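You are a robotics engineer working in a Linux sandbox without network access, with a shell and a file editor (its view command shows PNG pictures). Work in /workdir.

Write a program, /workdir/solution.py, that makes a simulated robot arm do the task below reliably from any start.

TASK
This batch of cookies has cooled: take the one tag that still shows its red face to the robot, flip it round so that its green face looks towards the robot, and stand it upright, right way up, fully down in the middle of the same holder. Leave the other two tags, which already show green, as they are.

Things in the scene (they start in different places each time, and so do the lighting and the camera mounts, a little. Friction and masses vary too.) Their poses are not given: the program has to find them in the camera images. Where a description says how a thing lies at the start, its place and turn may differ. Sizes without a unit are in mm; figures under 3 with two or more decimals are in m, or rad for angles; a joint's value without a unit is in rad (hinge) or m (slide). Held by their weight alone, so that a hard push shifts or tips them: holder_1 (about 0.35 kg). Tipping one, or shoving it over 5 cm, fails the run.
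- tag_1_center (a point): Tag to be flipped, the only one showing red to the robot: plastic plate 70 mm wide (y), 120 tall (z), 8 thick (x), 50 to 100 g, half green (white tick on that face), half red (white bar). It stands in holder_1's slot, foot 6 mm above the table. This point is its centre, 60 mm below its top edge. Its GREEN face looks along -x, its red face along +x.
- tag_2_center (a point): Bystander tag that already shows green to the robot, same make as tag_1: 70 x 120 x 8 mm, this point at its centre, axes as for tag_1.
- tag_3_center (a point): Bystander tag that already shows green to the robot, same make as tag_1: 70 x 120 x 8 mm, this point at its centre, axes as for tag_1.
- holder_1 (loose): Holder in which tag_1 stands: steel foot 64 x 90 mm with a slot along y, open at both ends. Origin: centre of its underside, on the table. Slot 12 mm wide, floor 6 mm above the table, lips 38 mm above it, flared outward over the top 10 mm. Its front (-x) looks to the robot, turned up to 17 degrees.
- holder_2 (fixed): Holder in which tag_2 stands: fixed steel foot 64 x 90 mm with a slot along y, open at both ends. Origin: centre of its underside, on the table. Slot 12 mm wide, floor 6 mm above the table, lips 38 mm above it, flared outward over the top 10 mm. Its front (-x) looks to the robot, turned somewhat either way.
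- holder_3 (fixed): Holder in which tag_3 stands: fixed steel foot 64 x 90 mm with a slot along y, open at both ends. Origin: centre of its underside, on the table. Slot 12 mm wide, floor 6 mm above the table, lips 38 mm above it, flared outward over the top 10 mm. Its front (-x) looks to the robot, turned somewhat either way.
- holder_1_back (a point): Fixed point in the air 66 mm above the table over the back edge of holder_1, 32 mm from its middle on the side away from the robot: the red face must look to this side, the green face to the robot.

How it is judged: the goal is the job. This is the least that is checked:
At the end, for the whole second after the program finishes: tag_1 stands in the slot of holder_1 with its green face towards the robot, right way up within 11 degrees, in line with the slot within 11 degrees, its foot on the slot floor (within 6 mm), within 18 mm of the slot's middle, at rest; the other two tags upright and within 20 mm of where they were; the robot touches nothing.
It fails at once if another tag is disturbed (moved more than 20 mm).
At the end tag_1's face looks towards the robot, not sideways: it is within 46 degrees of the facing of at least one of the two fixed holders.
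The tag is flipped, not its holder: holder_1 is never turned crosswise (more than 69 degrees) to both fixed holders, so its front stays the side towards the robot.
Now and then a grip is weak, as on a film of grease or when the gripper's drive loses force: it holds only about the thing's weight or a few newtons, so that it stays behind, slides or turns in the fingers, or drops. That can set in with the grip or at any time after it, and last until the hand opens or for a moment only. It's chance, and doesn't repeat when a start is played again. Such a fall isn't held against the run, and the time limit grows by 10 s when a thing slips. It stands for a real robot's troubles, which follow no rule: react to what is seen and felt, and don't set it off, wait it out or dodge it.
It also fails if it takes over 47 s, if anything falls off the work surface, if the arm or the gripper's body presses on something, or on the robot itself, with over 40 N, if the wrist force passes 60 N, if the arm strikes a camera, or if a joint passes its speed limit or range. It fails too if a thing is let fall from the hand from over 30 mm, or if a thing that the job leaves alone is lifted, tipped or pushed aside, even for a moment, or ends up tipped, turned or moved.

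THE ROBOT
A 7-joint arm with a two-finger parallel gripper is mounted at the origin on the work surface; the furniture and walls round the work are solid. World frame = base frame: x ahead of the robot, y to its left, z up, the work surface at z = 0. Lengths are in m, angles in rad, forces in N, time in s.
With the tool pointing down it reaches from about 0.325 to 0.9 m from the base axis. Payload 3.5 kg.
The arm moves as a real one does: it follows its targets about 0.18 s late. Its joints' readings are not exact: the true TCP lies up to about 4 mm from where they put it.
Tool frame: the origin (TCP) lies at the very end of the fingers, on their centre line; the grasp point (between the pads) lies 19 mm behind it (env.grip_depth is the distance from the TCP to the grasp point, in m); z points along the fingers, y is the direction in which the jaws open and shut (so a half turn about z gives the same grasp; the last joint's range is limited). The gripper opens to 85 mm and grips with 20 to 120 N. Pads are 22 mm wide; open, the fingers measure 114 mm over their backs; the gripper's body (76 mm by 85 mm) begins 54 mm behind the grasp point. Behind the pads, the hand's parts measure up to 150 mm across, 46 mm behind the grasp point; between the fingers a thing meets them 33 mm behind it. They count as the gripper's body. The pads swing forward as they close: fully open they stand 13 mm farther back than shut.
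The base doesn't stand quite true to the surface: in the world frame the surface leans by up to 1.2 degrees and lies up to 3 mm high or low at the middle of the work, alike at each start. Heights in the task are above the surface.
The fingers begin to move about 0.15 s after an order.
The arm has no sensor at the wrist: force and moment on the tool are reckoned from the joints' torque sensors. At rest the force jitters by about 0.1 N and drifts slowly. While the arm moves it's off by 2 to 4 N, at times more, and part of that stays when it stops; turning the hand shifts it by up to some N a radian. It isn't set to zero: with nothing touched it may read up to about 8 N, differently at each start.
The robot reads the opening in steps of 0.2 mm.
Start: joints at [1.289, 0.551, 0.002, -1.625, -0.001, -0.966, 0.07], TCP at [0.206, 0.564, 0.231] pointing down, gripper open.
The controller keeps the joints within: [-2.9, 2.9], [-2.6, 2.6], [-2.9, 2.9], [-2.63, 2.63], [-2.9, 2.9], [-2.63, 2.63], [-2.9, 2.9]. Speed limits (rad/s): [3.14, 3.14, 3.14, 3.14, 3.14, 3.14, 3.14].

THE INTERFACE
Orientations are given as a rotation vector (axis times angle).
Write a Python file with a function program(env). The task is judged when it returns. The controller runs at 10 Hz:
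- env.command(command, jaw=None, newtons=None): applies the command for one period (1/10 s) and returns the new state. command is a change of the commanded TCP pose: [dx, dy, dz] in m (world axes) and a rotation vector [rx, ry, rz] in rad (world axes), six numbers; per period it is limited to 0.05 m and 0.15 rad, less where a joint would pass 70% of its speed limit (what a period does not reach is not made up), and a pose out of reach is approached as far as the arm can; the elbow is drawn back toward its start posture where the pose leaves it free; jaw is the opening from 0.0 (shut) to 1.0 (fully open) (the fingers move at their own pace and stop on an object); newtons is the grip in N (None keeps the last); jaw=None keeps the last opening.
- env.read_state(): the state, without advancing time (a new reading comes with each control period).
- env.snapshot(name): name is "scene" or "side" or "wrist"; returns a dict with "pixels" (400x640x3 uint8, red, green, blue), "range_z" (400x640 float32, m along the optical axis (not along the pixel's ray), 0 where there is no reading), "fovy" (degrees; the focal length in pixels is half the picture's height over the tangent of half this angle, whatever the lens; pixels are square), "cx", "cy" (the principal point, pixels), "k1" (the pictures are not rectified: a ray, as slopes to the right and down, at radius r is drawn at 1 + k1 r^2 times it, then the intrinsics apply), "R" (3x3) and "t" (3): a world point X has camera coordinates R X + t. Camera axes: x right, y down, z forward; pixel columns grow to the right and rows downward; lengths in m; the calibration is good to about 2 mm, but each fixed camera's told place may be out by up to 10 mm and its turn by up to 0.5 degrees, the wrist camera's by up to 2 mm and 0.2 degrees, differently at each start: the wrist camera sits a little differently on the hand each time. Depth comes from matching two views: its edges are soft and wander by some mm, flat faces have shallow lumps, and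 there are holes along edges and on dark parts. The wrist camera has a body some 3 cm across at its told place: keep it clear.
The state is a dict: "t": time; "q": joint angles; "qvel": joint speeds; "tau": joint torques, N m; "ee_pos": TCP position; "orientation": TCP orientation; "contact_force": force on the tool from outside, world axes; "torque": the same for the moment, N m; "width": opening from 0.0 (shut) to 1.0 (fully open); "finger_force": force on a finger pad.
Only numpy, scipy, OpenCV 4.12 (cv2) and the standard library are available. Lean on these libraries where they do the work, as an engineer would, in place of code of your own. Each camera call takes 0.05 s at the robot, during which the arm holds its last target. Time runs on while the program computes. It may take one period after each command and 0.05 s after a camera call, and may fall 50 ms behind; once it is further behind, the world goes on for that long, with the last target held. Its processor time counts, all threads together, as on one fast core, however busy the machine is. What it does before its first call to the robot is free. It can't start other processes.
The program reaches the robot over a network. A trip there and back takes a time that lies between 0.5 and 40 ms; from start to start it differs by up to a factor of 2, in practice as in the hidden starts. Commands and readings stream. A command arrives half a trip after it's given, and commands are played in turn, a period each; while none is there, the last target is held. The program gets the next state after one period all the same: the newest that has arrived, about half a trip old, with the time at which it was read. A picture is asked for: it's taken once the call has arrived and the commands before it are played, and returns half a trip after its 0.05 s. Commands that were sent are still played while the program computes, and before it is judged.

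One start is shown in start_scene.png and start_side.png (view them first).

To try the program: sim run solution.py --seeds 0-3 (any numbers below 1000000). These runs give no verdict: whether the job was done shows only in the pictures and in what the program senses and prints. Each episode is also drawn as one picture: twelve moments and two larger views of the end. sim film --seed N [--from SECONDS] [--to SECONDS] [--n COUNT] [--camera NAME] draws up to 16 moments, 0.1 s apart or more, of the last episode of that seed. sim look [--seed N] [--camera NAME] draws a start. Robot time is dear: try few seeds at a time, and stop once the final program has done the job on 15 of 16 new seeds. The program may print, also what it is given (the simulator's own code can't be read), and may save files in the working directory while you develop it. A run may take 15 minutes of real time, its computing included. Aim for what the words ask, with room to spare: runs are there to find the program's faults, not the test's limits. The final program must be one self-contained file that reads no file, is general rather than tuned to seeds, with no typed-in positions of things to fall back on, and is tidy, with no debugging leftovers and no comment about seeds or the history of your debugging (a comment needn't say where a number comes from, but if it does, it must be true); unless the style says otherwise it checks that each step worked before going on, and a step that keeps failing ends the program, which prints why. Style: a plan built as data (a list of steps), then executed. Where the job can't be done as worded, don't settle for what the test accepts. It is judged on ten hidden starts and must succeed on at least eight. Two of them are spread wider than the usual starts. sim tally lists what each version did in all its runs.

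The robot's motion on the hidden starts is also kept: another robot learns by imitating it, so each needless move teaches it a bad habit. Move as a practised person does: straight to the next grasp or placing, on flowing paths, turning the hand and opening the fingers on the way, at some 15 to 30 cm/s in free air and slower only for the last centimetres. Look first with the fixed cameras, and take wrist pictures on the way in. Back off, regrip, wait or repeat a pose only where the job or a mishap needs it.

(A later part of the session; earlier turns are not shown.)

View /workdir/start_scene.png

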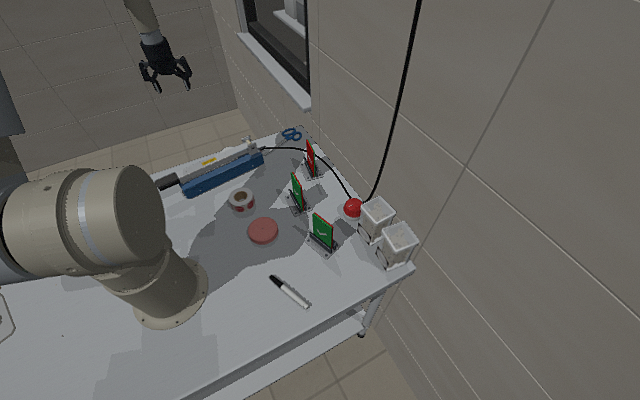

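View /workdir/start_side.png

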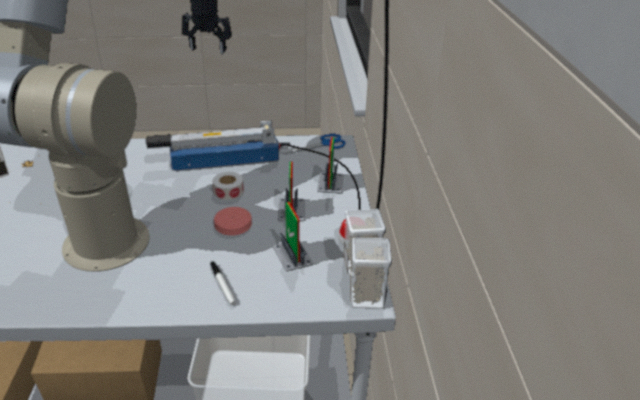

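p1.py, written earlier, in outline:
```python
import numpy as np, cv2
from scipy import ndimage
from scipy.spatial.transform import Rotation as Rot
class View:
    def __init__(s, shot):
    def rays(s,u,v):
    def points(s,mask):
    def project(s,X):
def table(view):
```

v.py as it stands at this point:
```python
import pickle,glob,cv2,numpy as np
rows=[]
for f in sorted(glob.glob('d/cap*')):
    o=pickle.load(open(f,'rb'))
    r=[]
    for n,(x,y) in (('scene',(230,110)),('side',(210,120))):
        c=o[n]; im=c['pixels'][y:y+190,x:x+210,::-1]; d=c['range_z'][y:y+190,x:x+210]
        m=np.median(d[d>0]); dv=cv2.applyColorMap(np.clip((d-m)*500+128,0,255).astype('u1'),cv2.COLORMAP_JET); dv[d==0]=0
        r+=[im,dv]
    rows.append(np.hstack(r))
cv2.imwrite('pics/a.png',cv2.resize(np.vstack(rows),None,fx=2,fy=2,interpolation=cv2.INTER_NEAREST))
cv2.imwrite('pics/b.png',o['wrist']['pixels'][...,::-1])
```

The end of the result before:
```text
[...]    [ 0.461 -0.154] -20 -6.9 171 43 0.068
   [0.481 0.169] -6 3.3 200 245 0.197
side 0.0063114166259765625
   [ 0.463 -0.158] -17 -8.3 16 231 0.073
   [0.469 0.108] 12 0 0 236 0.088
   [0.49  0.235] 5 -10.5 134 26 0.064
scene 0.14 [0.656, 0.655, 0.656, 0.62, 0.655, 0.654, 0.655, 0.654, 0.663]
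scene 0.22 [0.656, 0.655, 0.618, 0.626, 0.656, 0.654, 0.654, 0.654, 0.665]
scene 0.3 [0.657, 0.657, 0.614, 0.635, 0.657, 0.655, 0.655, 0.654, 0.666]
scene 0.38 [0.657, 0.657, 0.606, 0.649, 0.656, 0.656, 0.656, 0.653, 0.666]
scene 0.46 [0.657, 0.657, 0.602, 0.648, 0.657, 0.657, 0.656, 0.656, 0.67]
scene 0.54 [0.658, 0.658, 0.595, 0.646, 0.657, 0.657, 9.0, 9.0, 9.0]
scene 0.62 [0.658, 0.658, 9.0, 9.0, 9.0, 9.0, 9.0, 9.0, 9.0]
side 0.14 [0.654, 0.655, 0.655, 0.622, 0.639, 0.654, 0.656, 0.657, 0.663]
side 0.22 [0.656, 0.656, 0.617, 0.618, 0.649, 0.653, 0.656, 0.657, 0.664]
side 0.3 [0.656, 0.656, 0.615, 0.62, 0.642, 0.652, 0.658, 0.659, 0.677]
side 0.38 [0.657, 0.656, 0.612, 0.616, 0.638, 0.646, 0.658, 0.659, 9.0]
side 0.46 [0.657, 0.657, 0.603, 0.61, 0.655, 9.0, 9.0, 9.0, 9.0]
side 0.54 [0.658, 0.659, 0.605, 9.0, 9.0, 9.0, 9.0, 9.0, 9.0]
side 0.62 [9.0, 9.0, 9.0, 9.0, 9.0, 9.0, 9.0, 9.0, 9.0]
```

```bash
cd /workdir; cat > p2.py <<'E'
from p1 import *
def coarse(views):
    cl=[]
    for view in views:
        pl=table(view)
        P,ix=view.points((view.red>.15)|(view.green>.08))
        h=P[:,2]-P[:,:2]@pl[:2]-pl[2]; g=view.green[ix]>.08
        k=(h>.07)&(h<.14)&(np.hypot(P[:,0],P[:,1])<.9)&(P[:,0]>.2); cl.append((P[k,:2],g[k],(view.z[ix][k]/view.f)**2))
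    grid=sum(np.histogram2d(*P.T,bins=400,range=[[-1,1]]*2,weights=w)[0] for P,g,w in cl)
    grid=ndimage.gaussian_filter(grid,(2,4)); xs=np.arange(400)*.005-.9975
    out=[]
    for _ in range(3):
        i,j=np.unravel_index(grid.argmax(),grid.shape); c0=np.array([xs[i],xs[j]]); sc=grid[i,j]
        grid[np.hypot(xs[:,None]-c0[0],xs-c0[1])<.095]=0
        r=[]
        for P,g,w in cl:
            k=np.hypot(*(P-c0).T)<.055
            if k.sum()<15: continue
            Q=P[k]; c=Q.mean(0); a=np.linalg.svd(Q-c,full_matrices=False)[2][0]; a*=np.sign(a[1]); nrm=np.array([a[1],-a[0]])
            s=(Q-c)@a; lo,hi=np.percentile(s,[3,97]); c=c+a*(lo+hi)/2
            w=(Q-c)@nrm; gg=g[k]
            r.append([*c,np.arctan2(nrm[1],nrm[0]),(w[gg].mean()-w[~gg].mean()) if 0<gg.sum()<len(gg) else 0])
        out.append(np.mean(r,0))
    return sorted(out,key=lambda r:-r[3])
if __name__=='__main__':
    import pickle,glob,time
    for f in sorted(glob.glob('d/cap*')):
        o=pickle.load(open(f,'rb'));print(np.round(coarse([View(o[n]) for n in('scene','side')]),4))
E
python3 p2.py
(cat p1.py | sed '/^if __name__/,$d'; sed '1d;/^if __name__/,$d' p2.py; cat <<'E'
import pickle,os
def down(y): return Rot.from_euler('z',y)*Rot.from_euler('x',np.pi)
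def program(env):
    log=[];S=[]
    s=env.read_state(); st={'p':s['ee_pos'].copy(),'R':Rot.from_rotvec(s['orientation'])}
    def snap(tag,n='wrist'):
        c=env.snapshot(n); log.append((tag,c,env.read_state(),st['p'].copy())); return View(c)
    def go(p,R,n,jaw=None,N=None,pics=(),tag=''):
        p0,R0=st['p'],st['R']; rv=(R*R0.inv()).as_rotvec()
        for i in range(1,n+1):
            u=i/n;u=u*u*(3-2*u); pp=p0+(p-p0)*u; RR=Rot.from_rotvec(rv*u)*R0
            s=env.command(np.r_[pp-st['p'],(RR*st['R'].inv()).as_rotvec()],jaw=jaw,newtons=N); st['p'],st['R']=pp,RR; S.append((tag,s,pp))
            if i in pics: snap(tag+str(i))
    x,y,yaw,_=coarse([snap('scene','scene'),snap('side','side')])[0]
    go(np.array([x,y,.18]),down(yaw+np.pi/2),30,jaw=.5,pics=(20,23,26,29),tag='in')
    go(st['p'],st['R'],6,tag='wait'); v=snap('hover'); pl=table(v)
    P,ix=v.points((v.red>.15)|(v.green>.08)); 
    k=(np.hypot(P[:,0]-x,P[:,1]-y)<.06)&(P[:,2]>.11); Q=P[k,:2]
    c=Q.mean(0); a=np.linalg.svd(Q-c,full_matrices=False)[2][0]; a*=np.sign(a[1]); ss=(Q-c)@a; lo,hi=np.percentile(ss,[1,99]); c=c+a*(lo+hi)/2
    yaw=np.arctan2(-a[0],a[1]); z0=pl@[*c,1]; print(x,y,c,yaw,hi-lo,pl,z0,np.percentile(P[k,2],[50,90]))
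    go(np.r_[c,z0+.145],down(yaw+np.pi/2),5,pics=(5,),tag='d1')
    go(np.r_[c,z0+.088],down(yaw+np.pi/2),8,pics=(4,),tag='d2')
    go(st['p'],st['R'],3,pics=(3,),tag='pre')
    go(st['p'],st['R'],10,jaw=0,N=40,pics=(10,),tag='grip')
    go(st['p']+[0,0,.044],st['R'],8,pics=(8,),tag='lift')
    go(st['p'],down(yaw),18,pics=(9,18),tag='ta')
    go(st['p'],down(yaw-np.pi/2),18,pics=(9,18),tag='tb')
    go(st['p'],st['R'],3,pics=(3,),tag='top')
    go(st['p']-[0,0,.045],st['R'],20,pics=(20,),tag='low')
    go(st['p'],st['R'],8,jaw=.5,pics=(8,),tag='open')
    go(st['p']+[0,0,.09],st['R'],10,pics=(7,10),tag='up')
    pickle.dump((log,S),open('d/ex%d.pkl'%len(os.listdir('d')),'wb'))
E
) > ex.py; sim run ex.py --seeds 1-2
```

```text
[[ 0.4871  0.2465 -0.2869  0.0057]
 [ 0.4115 -0.1472 -0.4101 -0.0088]
 [ 0.4168  0.0175  0.4208 -0.0124]]
[[ 0.4739 -0.1868 -0.1972  0.0063]
 [ 0.5353  0.2708 -0.2315 -0.0035]
 [ 0.4786  0.1124 -0.1253 -0.0068]]
[[ 0.4694  0.1145  0.024   0.0047]
 [ 0.4157  0.253  -0.1924 -0.0062]
 [ 0.4462 -0.1973  0.0518 -0.0093]]
[[ 0.4709  0.1001  0.2507  0.0046]
 [ 0.4615 -0.1571 -0.3169 -0.0071]
 [ 0.4898  0.2364  0.112  -0.012 ]]
seed 1: ran (17.79 s, 0.07 s of it while the program computed)
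  peaks (forces smoothed over 0.04 s; joint_speed as a share of its limit): {'wrist_N': 19.58, 'joint_speed': 0.34}
  printed:
    0.470925451256054 0.10012979353338454 [0.47116539 0.10552527] 0.2957984694965346 0.06891074093882907 [-0.00676634  0.01311831  0.00080041] -0.001003342118607947 [0.12471505 0.12590089]
seed 2: ran (17.97 s)
  peaks (forces smoothed over 0.04 s; joint_speed as a share of its limit): {'wrist_N': 20.89, 'joint_speed': 0.36}
  printed:
    0.4738805161882045 -0.18682408996525068 [ 0.47710956 -0.19216794] -0.22799125376713467 0.06646245194437231 [-0.00456921  0.01315179 -0.00187533] -0.00658269836098554 [0.11941859 0.1203518 ]
seed 1 drawn, picture: /workdir/pics/film_6_1.png
seed 2 drawn, picture: /workdir/pics/film_6_2.png
2 run
```

```bash
cd /workdir; ls d; cat > v2.py <<'E'
import pickle,sys,cv2,numpy as np
log,S=pickle.load(open(sys.argv[1],'rb'))
ims=[]
for t,c,s,p in log[2:]:
    im=c['pixels'][...,::-1].copy(); cv2.putText(im,t,(5,25),0,.8,(255,0,0),2); ims.append(cv2.resize(im,(480,300),interpolation=cv2.INTER_AREA))
while len(ims)%4: ims.append(ims[0]*0)
cv2.imwrite('pics/a.png',np.vstack([np.hstack(ims[i:i+4]) for i in range(0,len(ims),4)]))
r=[]
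for t,c,s,p in log:
    if t in('hover','pre3','top3'):
        d=c['range_z'];dv=cv2.applyColorMap(np.clip(d*700,0,255).astype('u1'),cv2.COLORMAP_JET); dv[d==0]=0
        r.append(np.hstack([c['pixels'][...,::-1],dv]))
cv2.imwrite('pics/b.png',cv2.resize(np.vstack(r),None,fx=1.4,fy=1.4))
np.set_printoptions(precision=2,suppress=True,linewidth=200)
for t,s,p in S[25:]: print(t,round(s['t'],2),(s['ee_pos']-p)*1000,s['contact_force'],s['torque'],round(s['width']*85,1),round(s['finger_force'],1),s['q'][[2,4,6]])
E
python3 v2.py d/ex4.pkl
```

View /workdir/pics/a.png

View /workdir/pics/b.png

View /workdir/pics/film_6_2.png

```text
cap0_866.pkl
cap1_870.pkl
cap2_871.pkl
cap3_872.pkl
ex4.pkl
ex5.pkl
in 2.91 [-13.9   25.03   5.  ] [ 0.84 -0.48 -1.69] [-0.15  0.   -0.08] 42.4 0.0 [-0.04  0.02 -1.37]
in 3.08 [-7.49 12.97  3.45] [ 1.97 -1.28 -0.78] [-0.14 -0.06 -0.12] 42.4 0.0 [-0.03  0.02 -1.44]
in 3.18 [-7.8  14.68  3.37] [ 1.77  0.49 -1.17] [-0.08 -0.03 -0.17] 42.4 0.0 [-0.03  0.02 -1.47]
in 3.28 [-5.59 11.76  2.52] [ 2.35 -0.31 -1.46] [-0.13 -0.05 -0.2 ] 42.4 0.0 [-0.03  0.02 -1.5 ]
in 3.47 [-0.76  2.9   0.68] [ 1.92 -0.48 -0.72] [-0.09 -0.04 -0.14] 42.4 0.0 [-0.03  0.02 -1.53]
wait 3.57 [0.23 1.41 0.45] [ 2.65  0.75 -1.68] [-0.11 -0.05 -0.22] 42.4 0.0 [-0.03  0.02 -1.54]
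wait 3.67 [1.02 0.9  0.33] [ 2.74  0.69 -1.85] [-0.13 -0.06 -0.23] 42.4 0.0 [-0.03  0.02 -1.55]
wait 3.77 [1.24 0.14 0.3 ] [ 2.42  1.45 -2.77] [-0.19 -0.05 -0.21] 42.4 0.0 [-0.03  0.02 -1.55]
wait 3.87 [ 1.28 -0.6   0.28] [ 2.23  1.51 -2.8 ] [-0.2  -0.04 -0.19] 42.4 0.0 [-0.04  0.02 -1.55]
wait 3.97 [ 1.28 -0.58  0.27] [ 2.33  1.48 -2.71] [-0.19 -0.04 -0.19] 42.4 0.0 [-0.04  0.03 -1.55]
wait 4.07 [ 1.27 -0.53  0.26] [ 2.25  1.61 -2.74] [-0.19 -0.04 -0.18] 42.4 0.0 [-0.04  0.03 -1.55]
d1 4.25 [ 1.22 -1.05  3.98] [ 2.13  1.5  -2.91] [-0.2  -0.04 -0.18] 42.4 0.0 [-0.04  0.03 -1.56]
d1 4.35 [ 1.15 -2.25 12.25] [ 0.95  1.61 -2.8 ] [-0.23  0.01 -0.12] 42.4 0.0 [-0.05  0.03 -1.56]
d1 4.45 [ 2.35 -2.91 19.15] [ 1.8  -0.48 -2.32] [-0.25 -0.04 -0.15] 42.4 0.0 [-0.05  0.03 -1.56]
d1 4.55 [ 1.68 -3.95 19.7 ] [ 2.27 -0.06 -1.99] [-0.19 -0.05 -0.2 ] 42.4 0.0 [-0.05  0.03 -1.57]
d1 4.65 [ 1.04 -3.25 13.32] [ 1.74 -1.25 -0.97] [-0.09 -0.04 -0.15] 42.4 0.0 [-0.04  0.03 -1.58]
d2 4.83 [ 0.6  -1.2   3.98] [ 2.66  0.16 -0.46] [ 0.01 -0.06 -0.24] 42.4 0.0 [-0.04  0.04 -1.59]
d2 4.93 [ 1.36 -0.54  9.09] [ 2.35 -0.74 -0.03] [-0.05 -0.06 -0.2 ] 42.4 0.0 [-0.04  0.04 -1.6 ]
d2 5.03 [ 1.97  0.47 15.5 ] [ 2.8  -0.76  0.6 ] [ 0.01 -0.06 -0.24] 42.4 0.0 [-0.04  0.04 -1.6 ]
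d2 5.13 [ 1.89  0.36 19.7 ] [3.19 0.03 0.74] [ 0.05 -0.08 -0.27] 42.4 0.0 [-0.04  0.04 -1.6 ]
d2 5.32 [ 0.4  -0.41 13.71] [ 2.5   0.8  -0.81] [ 0.02 -0.04 -0.24] 42.4 0.0 [-0.04  0.05 -1.61]
d2 5.42 [ 1.54 -0.29 17.92] [ 2.74 -0.55  0.79] [ 0.   -0.07 -0.22] 42.4 0.0 [-0.04  0.05 -1.61]
d2 5.52 [ 1.74 -0.26 16.45] [ 2.55 -0.39 -0.25] [-0.04 -0.06 -0.21] 42.4 0.0 [-0.04  0.05 -1.61]
d2 5.62 [ 1.05 -0.37 10.06] [ 1.02 -0.5  -1.08] [-0.08 -0.01 -0.09] 42.4 0.0 [-0.04  0.05 -1.61]
pre 5.72 [ 0.71 -0.59  3.73] [ 1.31 -0.78 -1.27] [-0.09 -0.03 -0.12] 42.4 0.0 [-0.05  0.06 -1.62]
pre 5.82 [ 0.87 -0.58  1.06] [ 1.76 -1.22 -0.79] [-0.06 -0.03 -0.15] 42.4 0.0 [-0.05  0.06 -1.62]
pre 5.92 [ 1.22 -0.52  0.72] [ 1.49 -1.04 -0.43] [-0.06 -0.03 -0.12] 42.4 0.0 [-0.05  0.06 -1.62]
grip 6.1 [ 0.88 -0.58  0.54] [ 1.49 -0.87 -0.45] [-0.06 -0.03 -0.14] 42.4 0.0 [-0.05  0.06 -1.62]
grip 6.2 [ 0.91 -0.58  0.4 ] [ 1.12 -0.79 -0.65] [-0.06 -0.02 -0.1 ] 41.0 0.0 [-0.05  0.07 -1.62]
grip 6.3 [ 1.14 -0.52  0.34] [ 0.91 -0.68 -0.74] [-0.07 -0.02 -0.08] 26.8 0.0 [-0.05  0.07 -1.63]
grip 6.4 [ 1.28 -0.51  0.29] [ 0.65 -0.74 -0.64] [-0.06 -0.01 -0.06] 11.8 0.0 [-0.05  0.07 -1.63]
grip 6.5 [ 1.37 -0.49  0.31] [ 0.76 -0.7   1.77] [-0.09  0.11 -0.12] 7.4 41.2 [-0.05  0.07 -1.63]
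grip 6.6 [ 1.42 -0.47  0.31] [ 1.1  -0.51  0.75] [-0.1   0.07 -0.13] 7.4 41.0 [-0.06  0.07 -1.63]
grip 6.7 [ 1.42 -0.48  0.31] [ 1.13 -0.49  0.81] [-0.09  0.05 -0.12] 7.4 41.0 [-0.06  0.07 -1.63]
grip 6.8 [ 1.43 -0.48  0.31] [ 1.24 -0.46  1.  ] [-0.08  0.03 -0.13] 7.4 41.0 [-0.06  0.07 -1.63]
grip 6.9 [ 1.43 -0.49  0.31] [ 1.3  -0.44  1.2 ] [-0.08  0.   -0.13] 7.4 41.1 [-0.06  0.08 -1.63]
grip 7.0 [ 1.42 -0.48  0.31] [ 1.47 -0.41  1.39] [-0.08 -0.02 -0.14] 7.4 41.1 [-0.06  0.08 -1.64]
lift 7.18 [ 1.41 -0.48 -1.59] [ 1.51 -0.54  1.61] [-0.08 -0.05 -0.13] 7.4 41.2 [-0.06  0.08 -1.64]
lift 7.28 [ 1.04 -0.53 -6.55] [ 1.75 -0.6  -1.44] [-0.08 -0.07 -0.11] 7.4 40.8 [-0.06  0.08 -1.64]
lift 7.38 [  0.01  -0.76 -12.1 ] [ 1.45 -1.3  -1.97] [-0.1  -0.02 -0.14] 7.4 40.7 [-0.06  0.08 -1.64]
lift 7.48 [  0.49  -0.7  -15.08] [ 0.8  -0.16 -2.53] [-0.12 -0.02 -0.07] 7.4 40.7 [-0.07  0.08 -1.64]
lift 7.58 [  0.93  -0.5  -15.94] [ 1.67 -0.34 -2.29] [-0.12 -0.04 -0.15] 7.4 40.7 [-0.07  0.08 -1.64]
lift 7.68 [  1.14  -0.27 -14.98] [ 3.18 -0.76 -2.38] [-0.15 -0.08 -0.28] 7.4 40.7 [-0.07  0.08 -1.64]
lift 7.78 [  1.35  -0.28 -12.1 ] [ 3.33 -0.81 -1.3 ] [-0.06 -0.08 -0.28] 7.4 40.7 [-0.08  0.08 -1.64]
lift 7.88 [ 1.47 -0.32 -7.25] [ 3.21 -1.12 -2.17] [-0.16 -0.07 -0.27] 7.4 40.7 [-0.08  0.08 -1.64]
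ta 8.07 [ 1.41 -0.39 -0.76] [ 3.29 -1.26 -1.3 ] [-0.09 -0.08 -0.28] 7.4 40.7 [-0.08  0.08 -1.64]
ta 8.17 [ 1.18 -0.7  -0.21] [ 3.64 -0.96 -1.5 ] [-0.06 -0.08 -0.32] 7.4 40.7 [-0.08  0.08 -1.63]
ta 8.27 [ 1.32 -0.81  0.4 ] [ 2.35 -0.84 -1.73] [-0.1  -0.05 -0.2 ] 7.4 40.7 [-0.09  0.08 -1.62]
ta 8.37 [ 1.3  -0.71  0.47] [ 2.08 -2.05 -1.32] [-0.09 -0.04 -0.2 ] 7.4 40.6 [-0.1   0.09 -1.59]
ta 8.47 [ 1.23 -0.7   0.37] [ 1.43 -1.23 -1.93] [-0.12 -0.01 -0.13] 7.4 40.6 [-0.11  0.11 -1.54]
ta 8.57 [ 1.18 -0.66  0.31] [ 1.59 -1.97 -2.06] [-0.15 -0.02 -0.18] 7.4 40.6 [-0.13  0.13 -1.48]
ta 8.67 [ 1.14 -0.62  0.25] [ 1.11 -2.34 -2.22] [-0.17  0.01 -0.15] 7.4 40.6 [-0.16  0.15 -1.41]
ta 8.77 [ 1.1  -0.56  0.19] [ 1.82 -1.4  -2.82] [-0.19  0.03 -0.18] 7.4 40.6 [-0.18  0.18 -1.33]
ta 8.87 [ 1.05 -0.51  0.12] [-0.04 -2.71 -1.25] [-0.1   0.03 -0.12] 7.4 40.6 [-0.21  0.21 -1.24]
ta 9.05 [ 1.1  -0.28 -0.19] [ 0.72 -3.57 -2.97] [-0.21  0.1  -0.25] 7.4 40.6 [-0.26  0.25 -1.08]
ta 9.15 [ 0.93 -0.32 -0.07] [ 0.1  -5.57 -1.57] [-0.19  0.05 -0.35] 7.4 40.6 [-0.27  0.27 -1.01]
ta 9.25 [ 1.01 -0.27  0.08] [-0.75 -4.   -2.22] [-0.17  0.13 -0.23] 7.4 40.6 [-0.3   0.29 -0.93]
ta 9.35 [ 1.02 -0.27 -0.04] [-1.92 -3.41 -1.91] [-0.13  0.14 -0.16] 7.4 40.6 [-0.32  0.32 -0.83]
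ta 9.45 [ 0.98 -0.21 -0.18] [-1.77 -5.36 -2.47] [-0.2   0.18 -0.36] 7.4 40.6 [-0.34  0.34 -0.73]
ta 9.55 [ 0.98 -0.13 -0.25] [-2.46 -4.04 -1.98] [-0.14  0.17 -0.27] 7.4 40.6 [-0.36  0.36 -0.64]
ta 9.65 [ 0.98 -0.09 -0.3 ] [-2.9  -4.45 -1.25] [-0.12  0.11 -0.31] 7.4 40.6 [-0.38  0.38 -0.56]
ta 9.75 [ 0.98 -0.03 -0.34] [-4.24 -3.8  -0.87] [-0.1   0.12 -0.27] 7.4 40.6 [-0.39  0.39 -0.49]
ta 9.85 [ 1.   -0.   -0.37] [-5.49 -4.84 -2.02] [-0.13  0.25 -0.37] 7.4 40.6 [-0.4   0.4  -0.43]
tb 10.03 [ 1.09 -0.05 -0.28] [-5.65 -5.07 -2.99] [-0.14  0.34 -0.41] 7.4 40.6 [-0.4   0.4  -0.38]
tb 10.13 [ 1.11  0.04 -0.11] [-5.17 -5.14 -2.43] [-0.12  0.28 -0.44] 7.4 40.6 [-0.39  0.4  -0.36]
tb 10.23 [ 1.07 -0.17  0.12] [-4.76 -5.28 -3.05] [-0.13  0.32 -0.45] 7.4 40.6 [-0.39  0.39 -0.33]
tb 10.33 [ 1.13 -0.21  0.25] [-4.98 -4.71 -2.68] [-0.11  0.29 -0.43] 7.4 40.6 [-0.39  0.39 -0.29]
tb 10.43 [ 1.05 -0.41  0.33] [-5.02 -4.27 -1.84] [-0.1   0.24 -0.4 ] 7.4 40.6 [-0.39  0.4  -0.24]
tb 10.53 [ 1.14 -0.58  0.4 ] [-5.53 -2.59 -2.25] [-0.04  0.26 -0.3 ] 7.4 40.6 [-0.4   0.41 -0.17]
tb 10.63 [ 1.12 -0.57  0.33] [-5.61 -3.5  -3.01] [-0.03  0.32 -0.41] 7.4 40.6 [-0.42  0.42 -0.09]
tb 10.73 [ 1.07 -0.56  0.24] [-5.56 -3.8  -2.5 ] [-0.04  0.28 -0.47] 7.4 40.6 [-0.43  0.44  0.  ]
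tb 10.83 [ 1.04 -0.53  0.15] [-5.73 -2.37 -2.22] [-0.    0.25 -0.41] 7.4 40.6 [-0.45  0.46  0.1 ]
tb 11.01 [ 1.05 -0.47 -0.15] [-6.74 -1.72 -2.68] [ 0.06  0.3  -0.47] 7.4 40.6 [-0.48  0.49  0.27]
tb 11.11 [ 0.92 -0.44 -0.06] [-7.65 -1.02 -3.87] [ 0.16  0.39 -0.52] 7.4 40.6 [-0.49  0.5   0.35]
tb 11.21 [ 0.99 -0.39  0.06] [-8.32 -2.14 -2.5 ] [ 0.06  0.31 -0.65] 7.4 40.6 [-0.51  0.52  0.44]
tb 11.31 [ 0.98 -0.41 -0.06] [-8.25 -1.62 -2.87] [ 0.11  0.31 -0.65] 7.4 40.6 [-0.53  0.54  0.54]
tb 11.41 [ 0.95 -0.38 -0.19] [-8.15  0.12 -1.72] [ 0.07  0.24 -0.61] 7.4 40.6 [-0.54  0.56  0.65]
tb 11.51 [ 0.94 -0.35 -0.26] [-7.34  0.16 -2.27] [ 0.12  0.23 -0.57] 7.4 40.6 [-0.55  0.57  0.74]
tb 11.61 [ 0.95 -0.33 -0.31] [-8.3   1.55 -2.82] [ 0.21  0.25 -0.64] 7.4 40.6 [-0.56  0.58  0.83]
tb 11.71 [ 0.94 -0.31 -0.35] [-8.75  0.84 -3.34] [ 0.23  0.26 -0.71] 7.4 40.6 [-0.56  0.58  0.91]
tb 11.81 [ 0.96 -0.37 -0.3 ] [-9.16  1.25 -3.45] [ 0.24  0.25 -0.74] 7.4 40.6 [-0.57  0.58  0.97]
top 11.99 [ 1.12  0.03 -0.12] [-8.26  1.2  -2.94] [ 0.22  0.23 -0.69] 7.4 40.6 [-0.56  0.57  1.04]
top 12.09 [ 1.15 -0.16 -0.06] [-8.14  0.96 -2.37] [ 0.15  0.22 -0.67] 7.4 40.6 [-0.55  0.56  1.06]
top 12.19 [ 1.09 -0.37  0.  ] [-8.03  1.21 -2.68] [ 0.19  0.21 -0.66] 7.4 40.6 [-0.54  0.55  1.07]
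low 12.38 [ 1.19 -0.5   0.83] [-8.41  1.09 -2.41] [ 0.16  0.23 -0.7 ] 7.4 40.6 [-0.51  0.53  1.09]
low 12.47 [ 1.34 -0.55  1.56] [-8.29  1.35 -1.86] [ 0.14  0.22 -0.69] 7.4 40.6 [-0.51  0.52  1.1 ]
low 12.57 [ 1.22 -0.58  2.4 ] [-8.58  1.76 -1.36] [ 0.1   0.23 -0.7 ] 7.4 40.6 [-0.49  0.51  1.11]
low 12.68 [ 1.2  -0.54  3.49] [-8.61  2.31 -0.79] [ 0.06  0.23 -0.71] 7.4 40.6 [-0.48  0.49  1.12]
low 12.78 [ 1.24 -0.57  4.49] [-9.28  2.22 -0.99] [ 0.08  0.24 -0.77] 7.4 40.6 [-0.47  0.48  1.13]
low 12.88 [ 1.24 -0.6   5.27] [-8.89  2.42 -1.16] [ 0.1   0.24 -0.74] 7.4 40.6 [-0.45  0.47  1.14]
low 12.97 [ 1.23 -0.62  5.88] [-8.21  2.3  -1.29] [ 0.11  0.22 -0.68] 7.4 40.6 [-0.44  0.46  1.15]
low 13.07 [ 1.23 -0.62  6.38] [-8.49  2.18 -1.19] [ 0.1   0.22 -0.7 ] 7.4 40.6 [-0.42  0.45  1.16]
low 13.18 [ 1.23 -0.62  6.75] [-8.98  1.71 -1.27] [ 0.09  0.24 -0.74] 7.4 40.6 [-0.41  0.44  1.17]
low 13.28 [ 1.23 -0.61  6.99] [-8.3   2.72 -1.04] [ 0.09  0.22 -0.68] 7.4 40.6 [-0.39  0.43  1.18]
low 13.38 [ 1.25 -0.6   7.15] [-7.93  2.35 -0.94] [ 0.07  0.21 -0.65] 7.4 40.6 [-0.38  0.42  1.19]
low 13.47 [ 1.12 -0.57  7.36] [-8.27  3.06 -0.54] [ 0.04  0.3  -0.64] 7.4 40.7 [-0.37  0.41  1.19]
low 13.57 [ 1.28 -0.53  7.38] [-8.37  2.54 -1.11] [ 0.07  0.32 -0.66] 7.4 40.7 [-0.35  0.41  1.2 ]
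low 13.68 [ 1.32 -0.52  6.91] [-8.07  2.72 -1.3 ] [ 0.09  0.3  -0.64] 7.4 40.7 [-0.34  0.4   1.21]
low 13.78 [ 1.32 -0.53  6.3 ] [-7.67  3.33 -2.7 ] [ 0.22  0.26 -0.63] 7.4 40.7 [-0.33  0.39  1.21]
low 13.88 [ 1.32 -0.56  5.63] [-7.99  3.83 -2.88] [ 0.27  0.26 -0.65] 7.4 40.7 [-0.32  0.38  1.22]
low 13.97 [ 1.31 -0.57  4.87] [-8.48  3.73 -2.71] [ 0.25  0.27 -0.71] 7.4 40.7 [-0.31  0.38  1.23]
low 14.07 [ 1.3  -0.56  3.98] [-8.54  3.74 -2.24] [ 0.21  0.26 -0.7 ] 7.4 40.7 [-0.3   0.37  1.23]
low 14.18 [ 1.3  -0.56  2.98] [-8.26  3.59 -2.16] [ 0.2   0.24 -0.68] 7.4 40.7 [-0.29  0.36  1.24]
low 14.28 [ 1.41 -0.79  1.84] [-8.64  2.9   6.77] [ 0.29  0.43 -0.68] 7.4 42.1 [-0.28  0.35  1.25]
open 14.45 [ 1.65 -1.11  1.62] [-10.9    3.38  17.57] [ 0.72  0.99 -0.73] 7.4 43.7 [-0.27  0.34  1.26]
open 14.55 [ 2.02 -1.11  1.39] [-8.02  3.33 -0.71] [ 0.2   0.16 -0.72] 8.8 0.0 [-0.27  0.34  1.26]
open 14.65 [ 1.01 -0.54 -0.22] [-8.61  3.89 -1.37] [ 0.22  0.25 -0.68] 23.2 0.0 [-0.26  0.33  1.27]
open 14.75 [ 1.12 -0.65 -0.16] [-8.14  3.7  -1.3 ] [ 0.21  0.21 -0.67] 38.1 0.0 [-0.26  0.32  1.27]
open 14.85 [ 1.26 -0.62  0.13] [-8.18  3.99 -1.27] [ 0.23  0.21 -0.67] 42.4 0.0 [-0.25  0.32  1.28]
open 14.95 [ 1.26 -0.58  0.22] [-8.32  4.01 -1.31] [ 0.21  0.22 -0.69] 42.4 0.0 [-0.24  0.31  1.29]
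open 15.05 [ 1.25 -0.56  0.25] [-8.41  3.98 -1.38] [ 0.22  0.22 -0.68] 42.4 0.0 [-0.24  0.3   1.29]
open 15.15 [ 1.23 -0.56  0.25] [-8.39  3.79 -1.34] [ 0.21  0.22 -0.68] 42.4 0.0 [-0.23  0.3   1.3 ]
up 15.33 [ 1.21 -0.56 -2.23] [-8.37  3.78 -1.47] [ 0.22  0.22 -0.69] 42.4 0.0 [-0.23  0.29  1.31]
up 15.43 [ 1.32 -0.59 -8.6 ] [-8.17  3.74 -1.48] [ 0.21  0.22 -0.67] 42.4 0.0 [-0.22  0.28  1.31]
up 15.53 [  1.    -0.7  -15.87] [-8.21  3.33 -2.71] [ 0.27  0.21 -0.68] 42.4 0.0 [-0.22  0.28  1.32]
up 15.63 [  0.16  -0.97 -21.74] [-9.25  1.76 -3.23] [ 0.27  0.25 -0.74] 42.4 0.0 [-0.22  0.27  1.33]
up 15.73 [  0.72  -0.25 -25.2 ] [-9.31  3.55 -2.64] [ 0.29  0.24 -0.77] 42.4 0.0 [-0.22  0.26  1.34]
up 15.83 [  1.23  -0.41 -26.29] [-9.63  2.81 -2.82] [ 0.31  0.26 -0.8 ] 42.4 0.0 [-0.23  0.24  1.35]
up 15.93 [  1.4   -0.34 -25.45] [-9.79  3.02 -1.71] [ 0.23  0.26 -0.81] 42.4 0.0 [-0.23  0.23  1.36]
up 16.12 [  2.28  -0.11 -13.79] [-8.13  1.53 -0.6 ] [ 0.17  0.2  -0.69] 42.4 0.0 [-0.24  0.21  1.38]
up 16.22 [  0.88  -0.39 -15.44] [-9.08  1.99 -1.43] [ 0.13  0.25 -0.73] 42.4 0.0 [-0.24  0.2   1.39]
up 16.32 [  0.86  -0.51 -10.64] [-8.5   3.17 -1.55] [ 0.22  0.22 -0.7 ] 42.4 0.0 [-0.24  0.2   1.39]
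```

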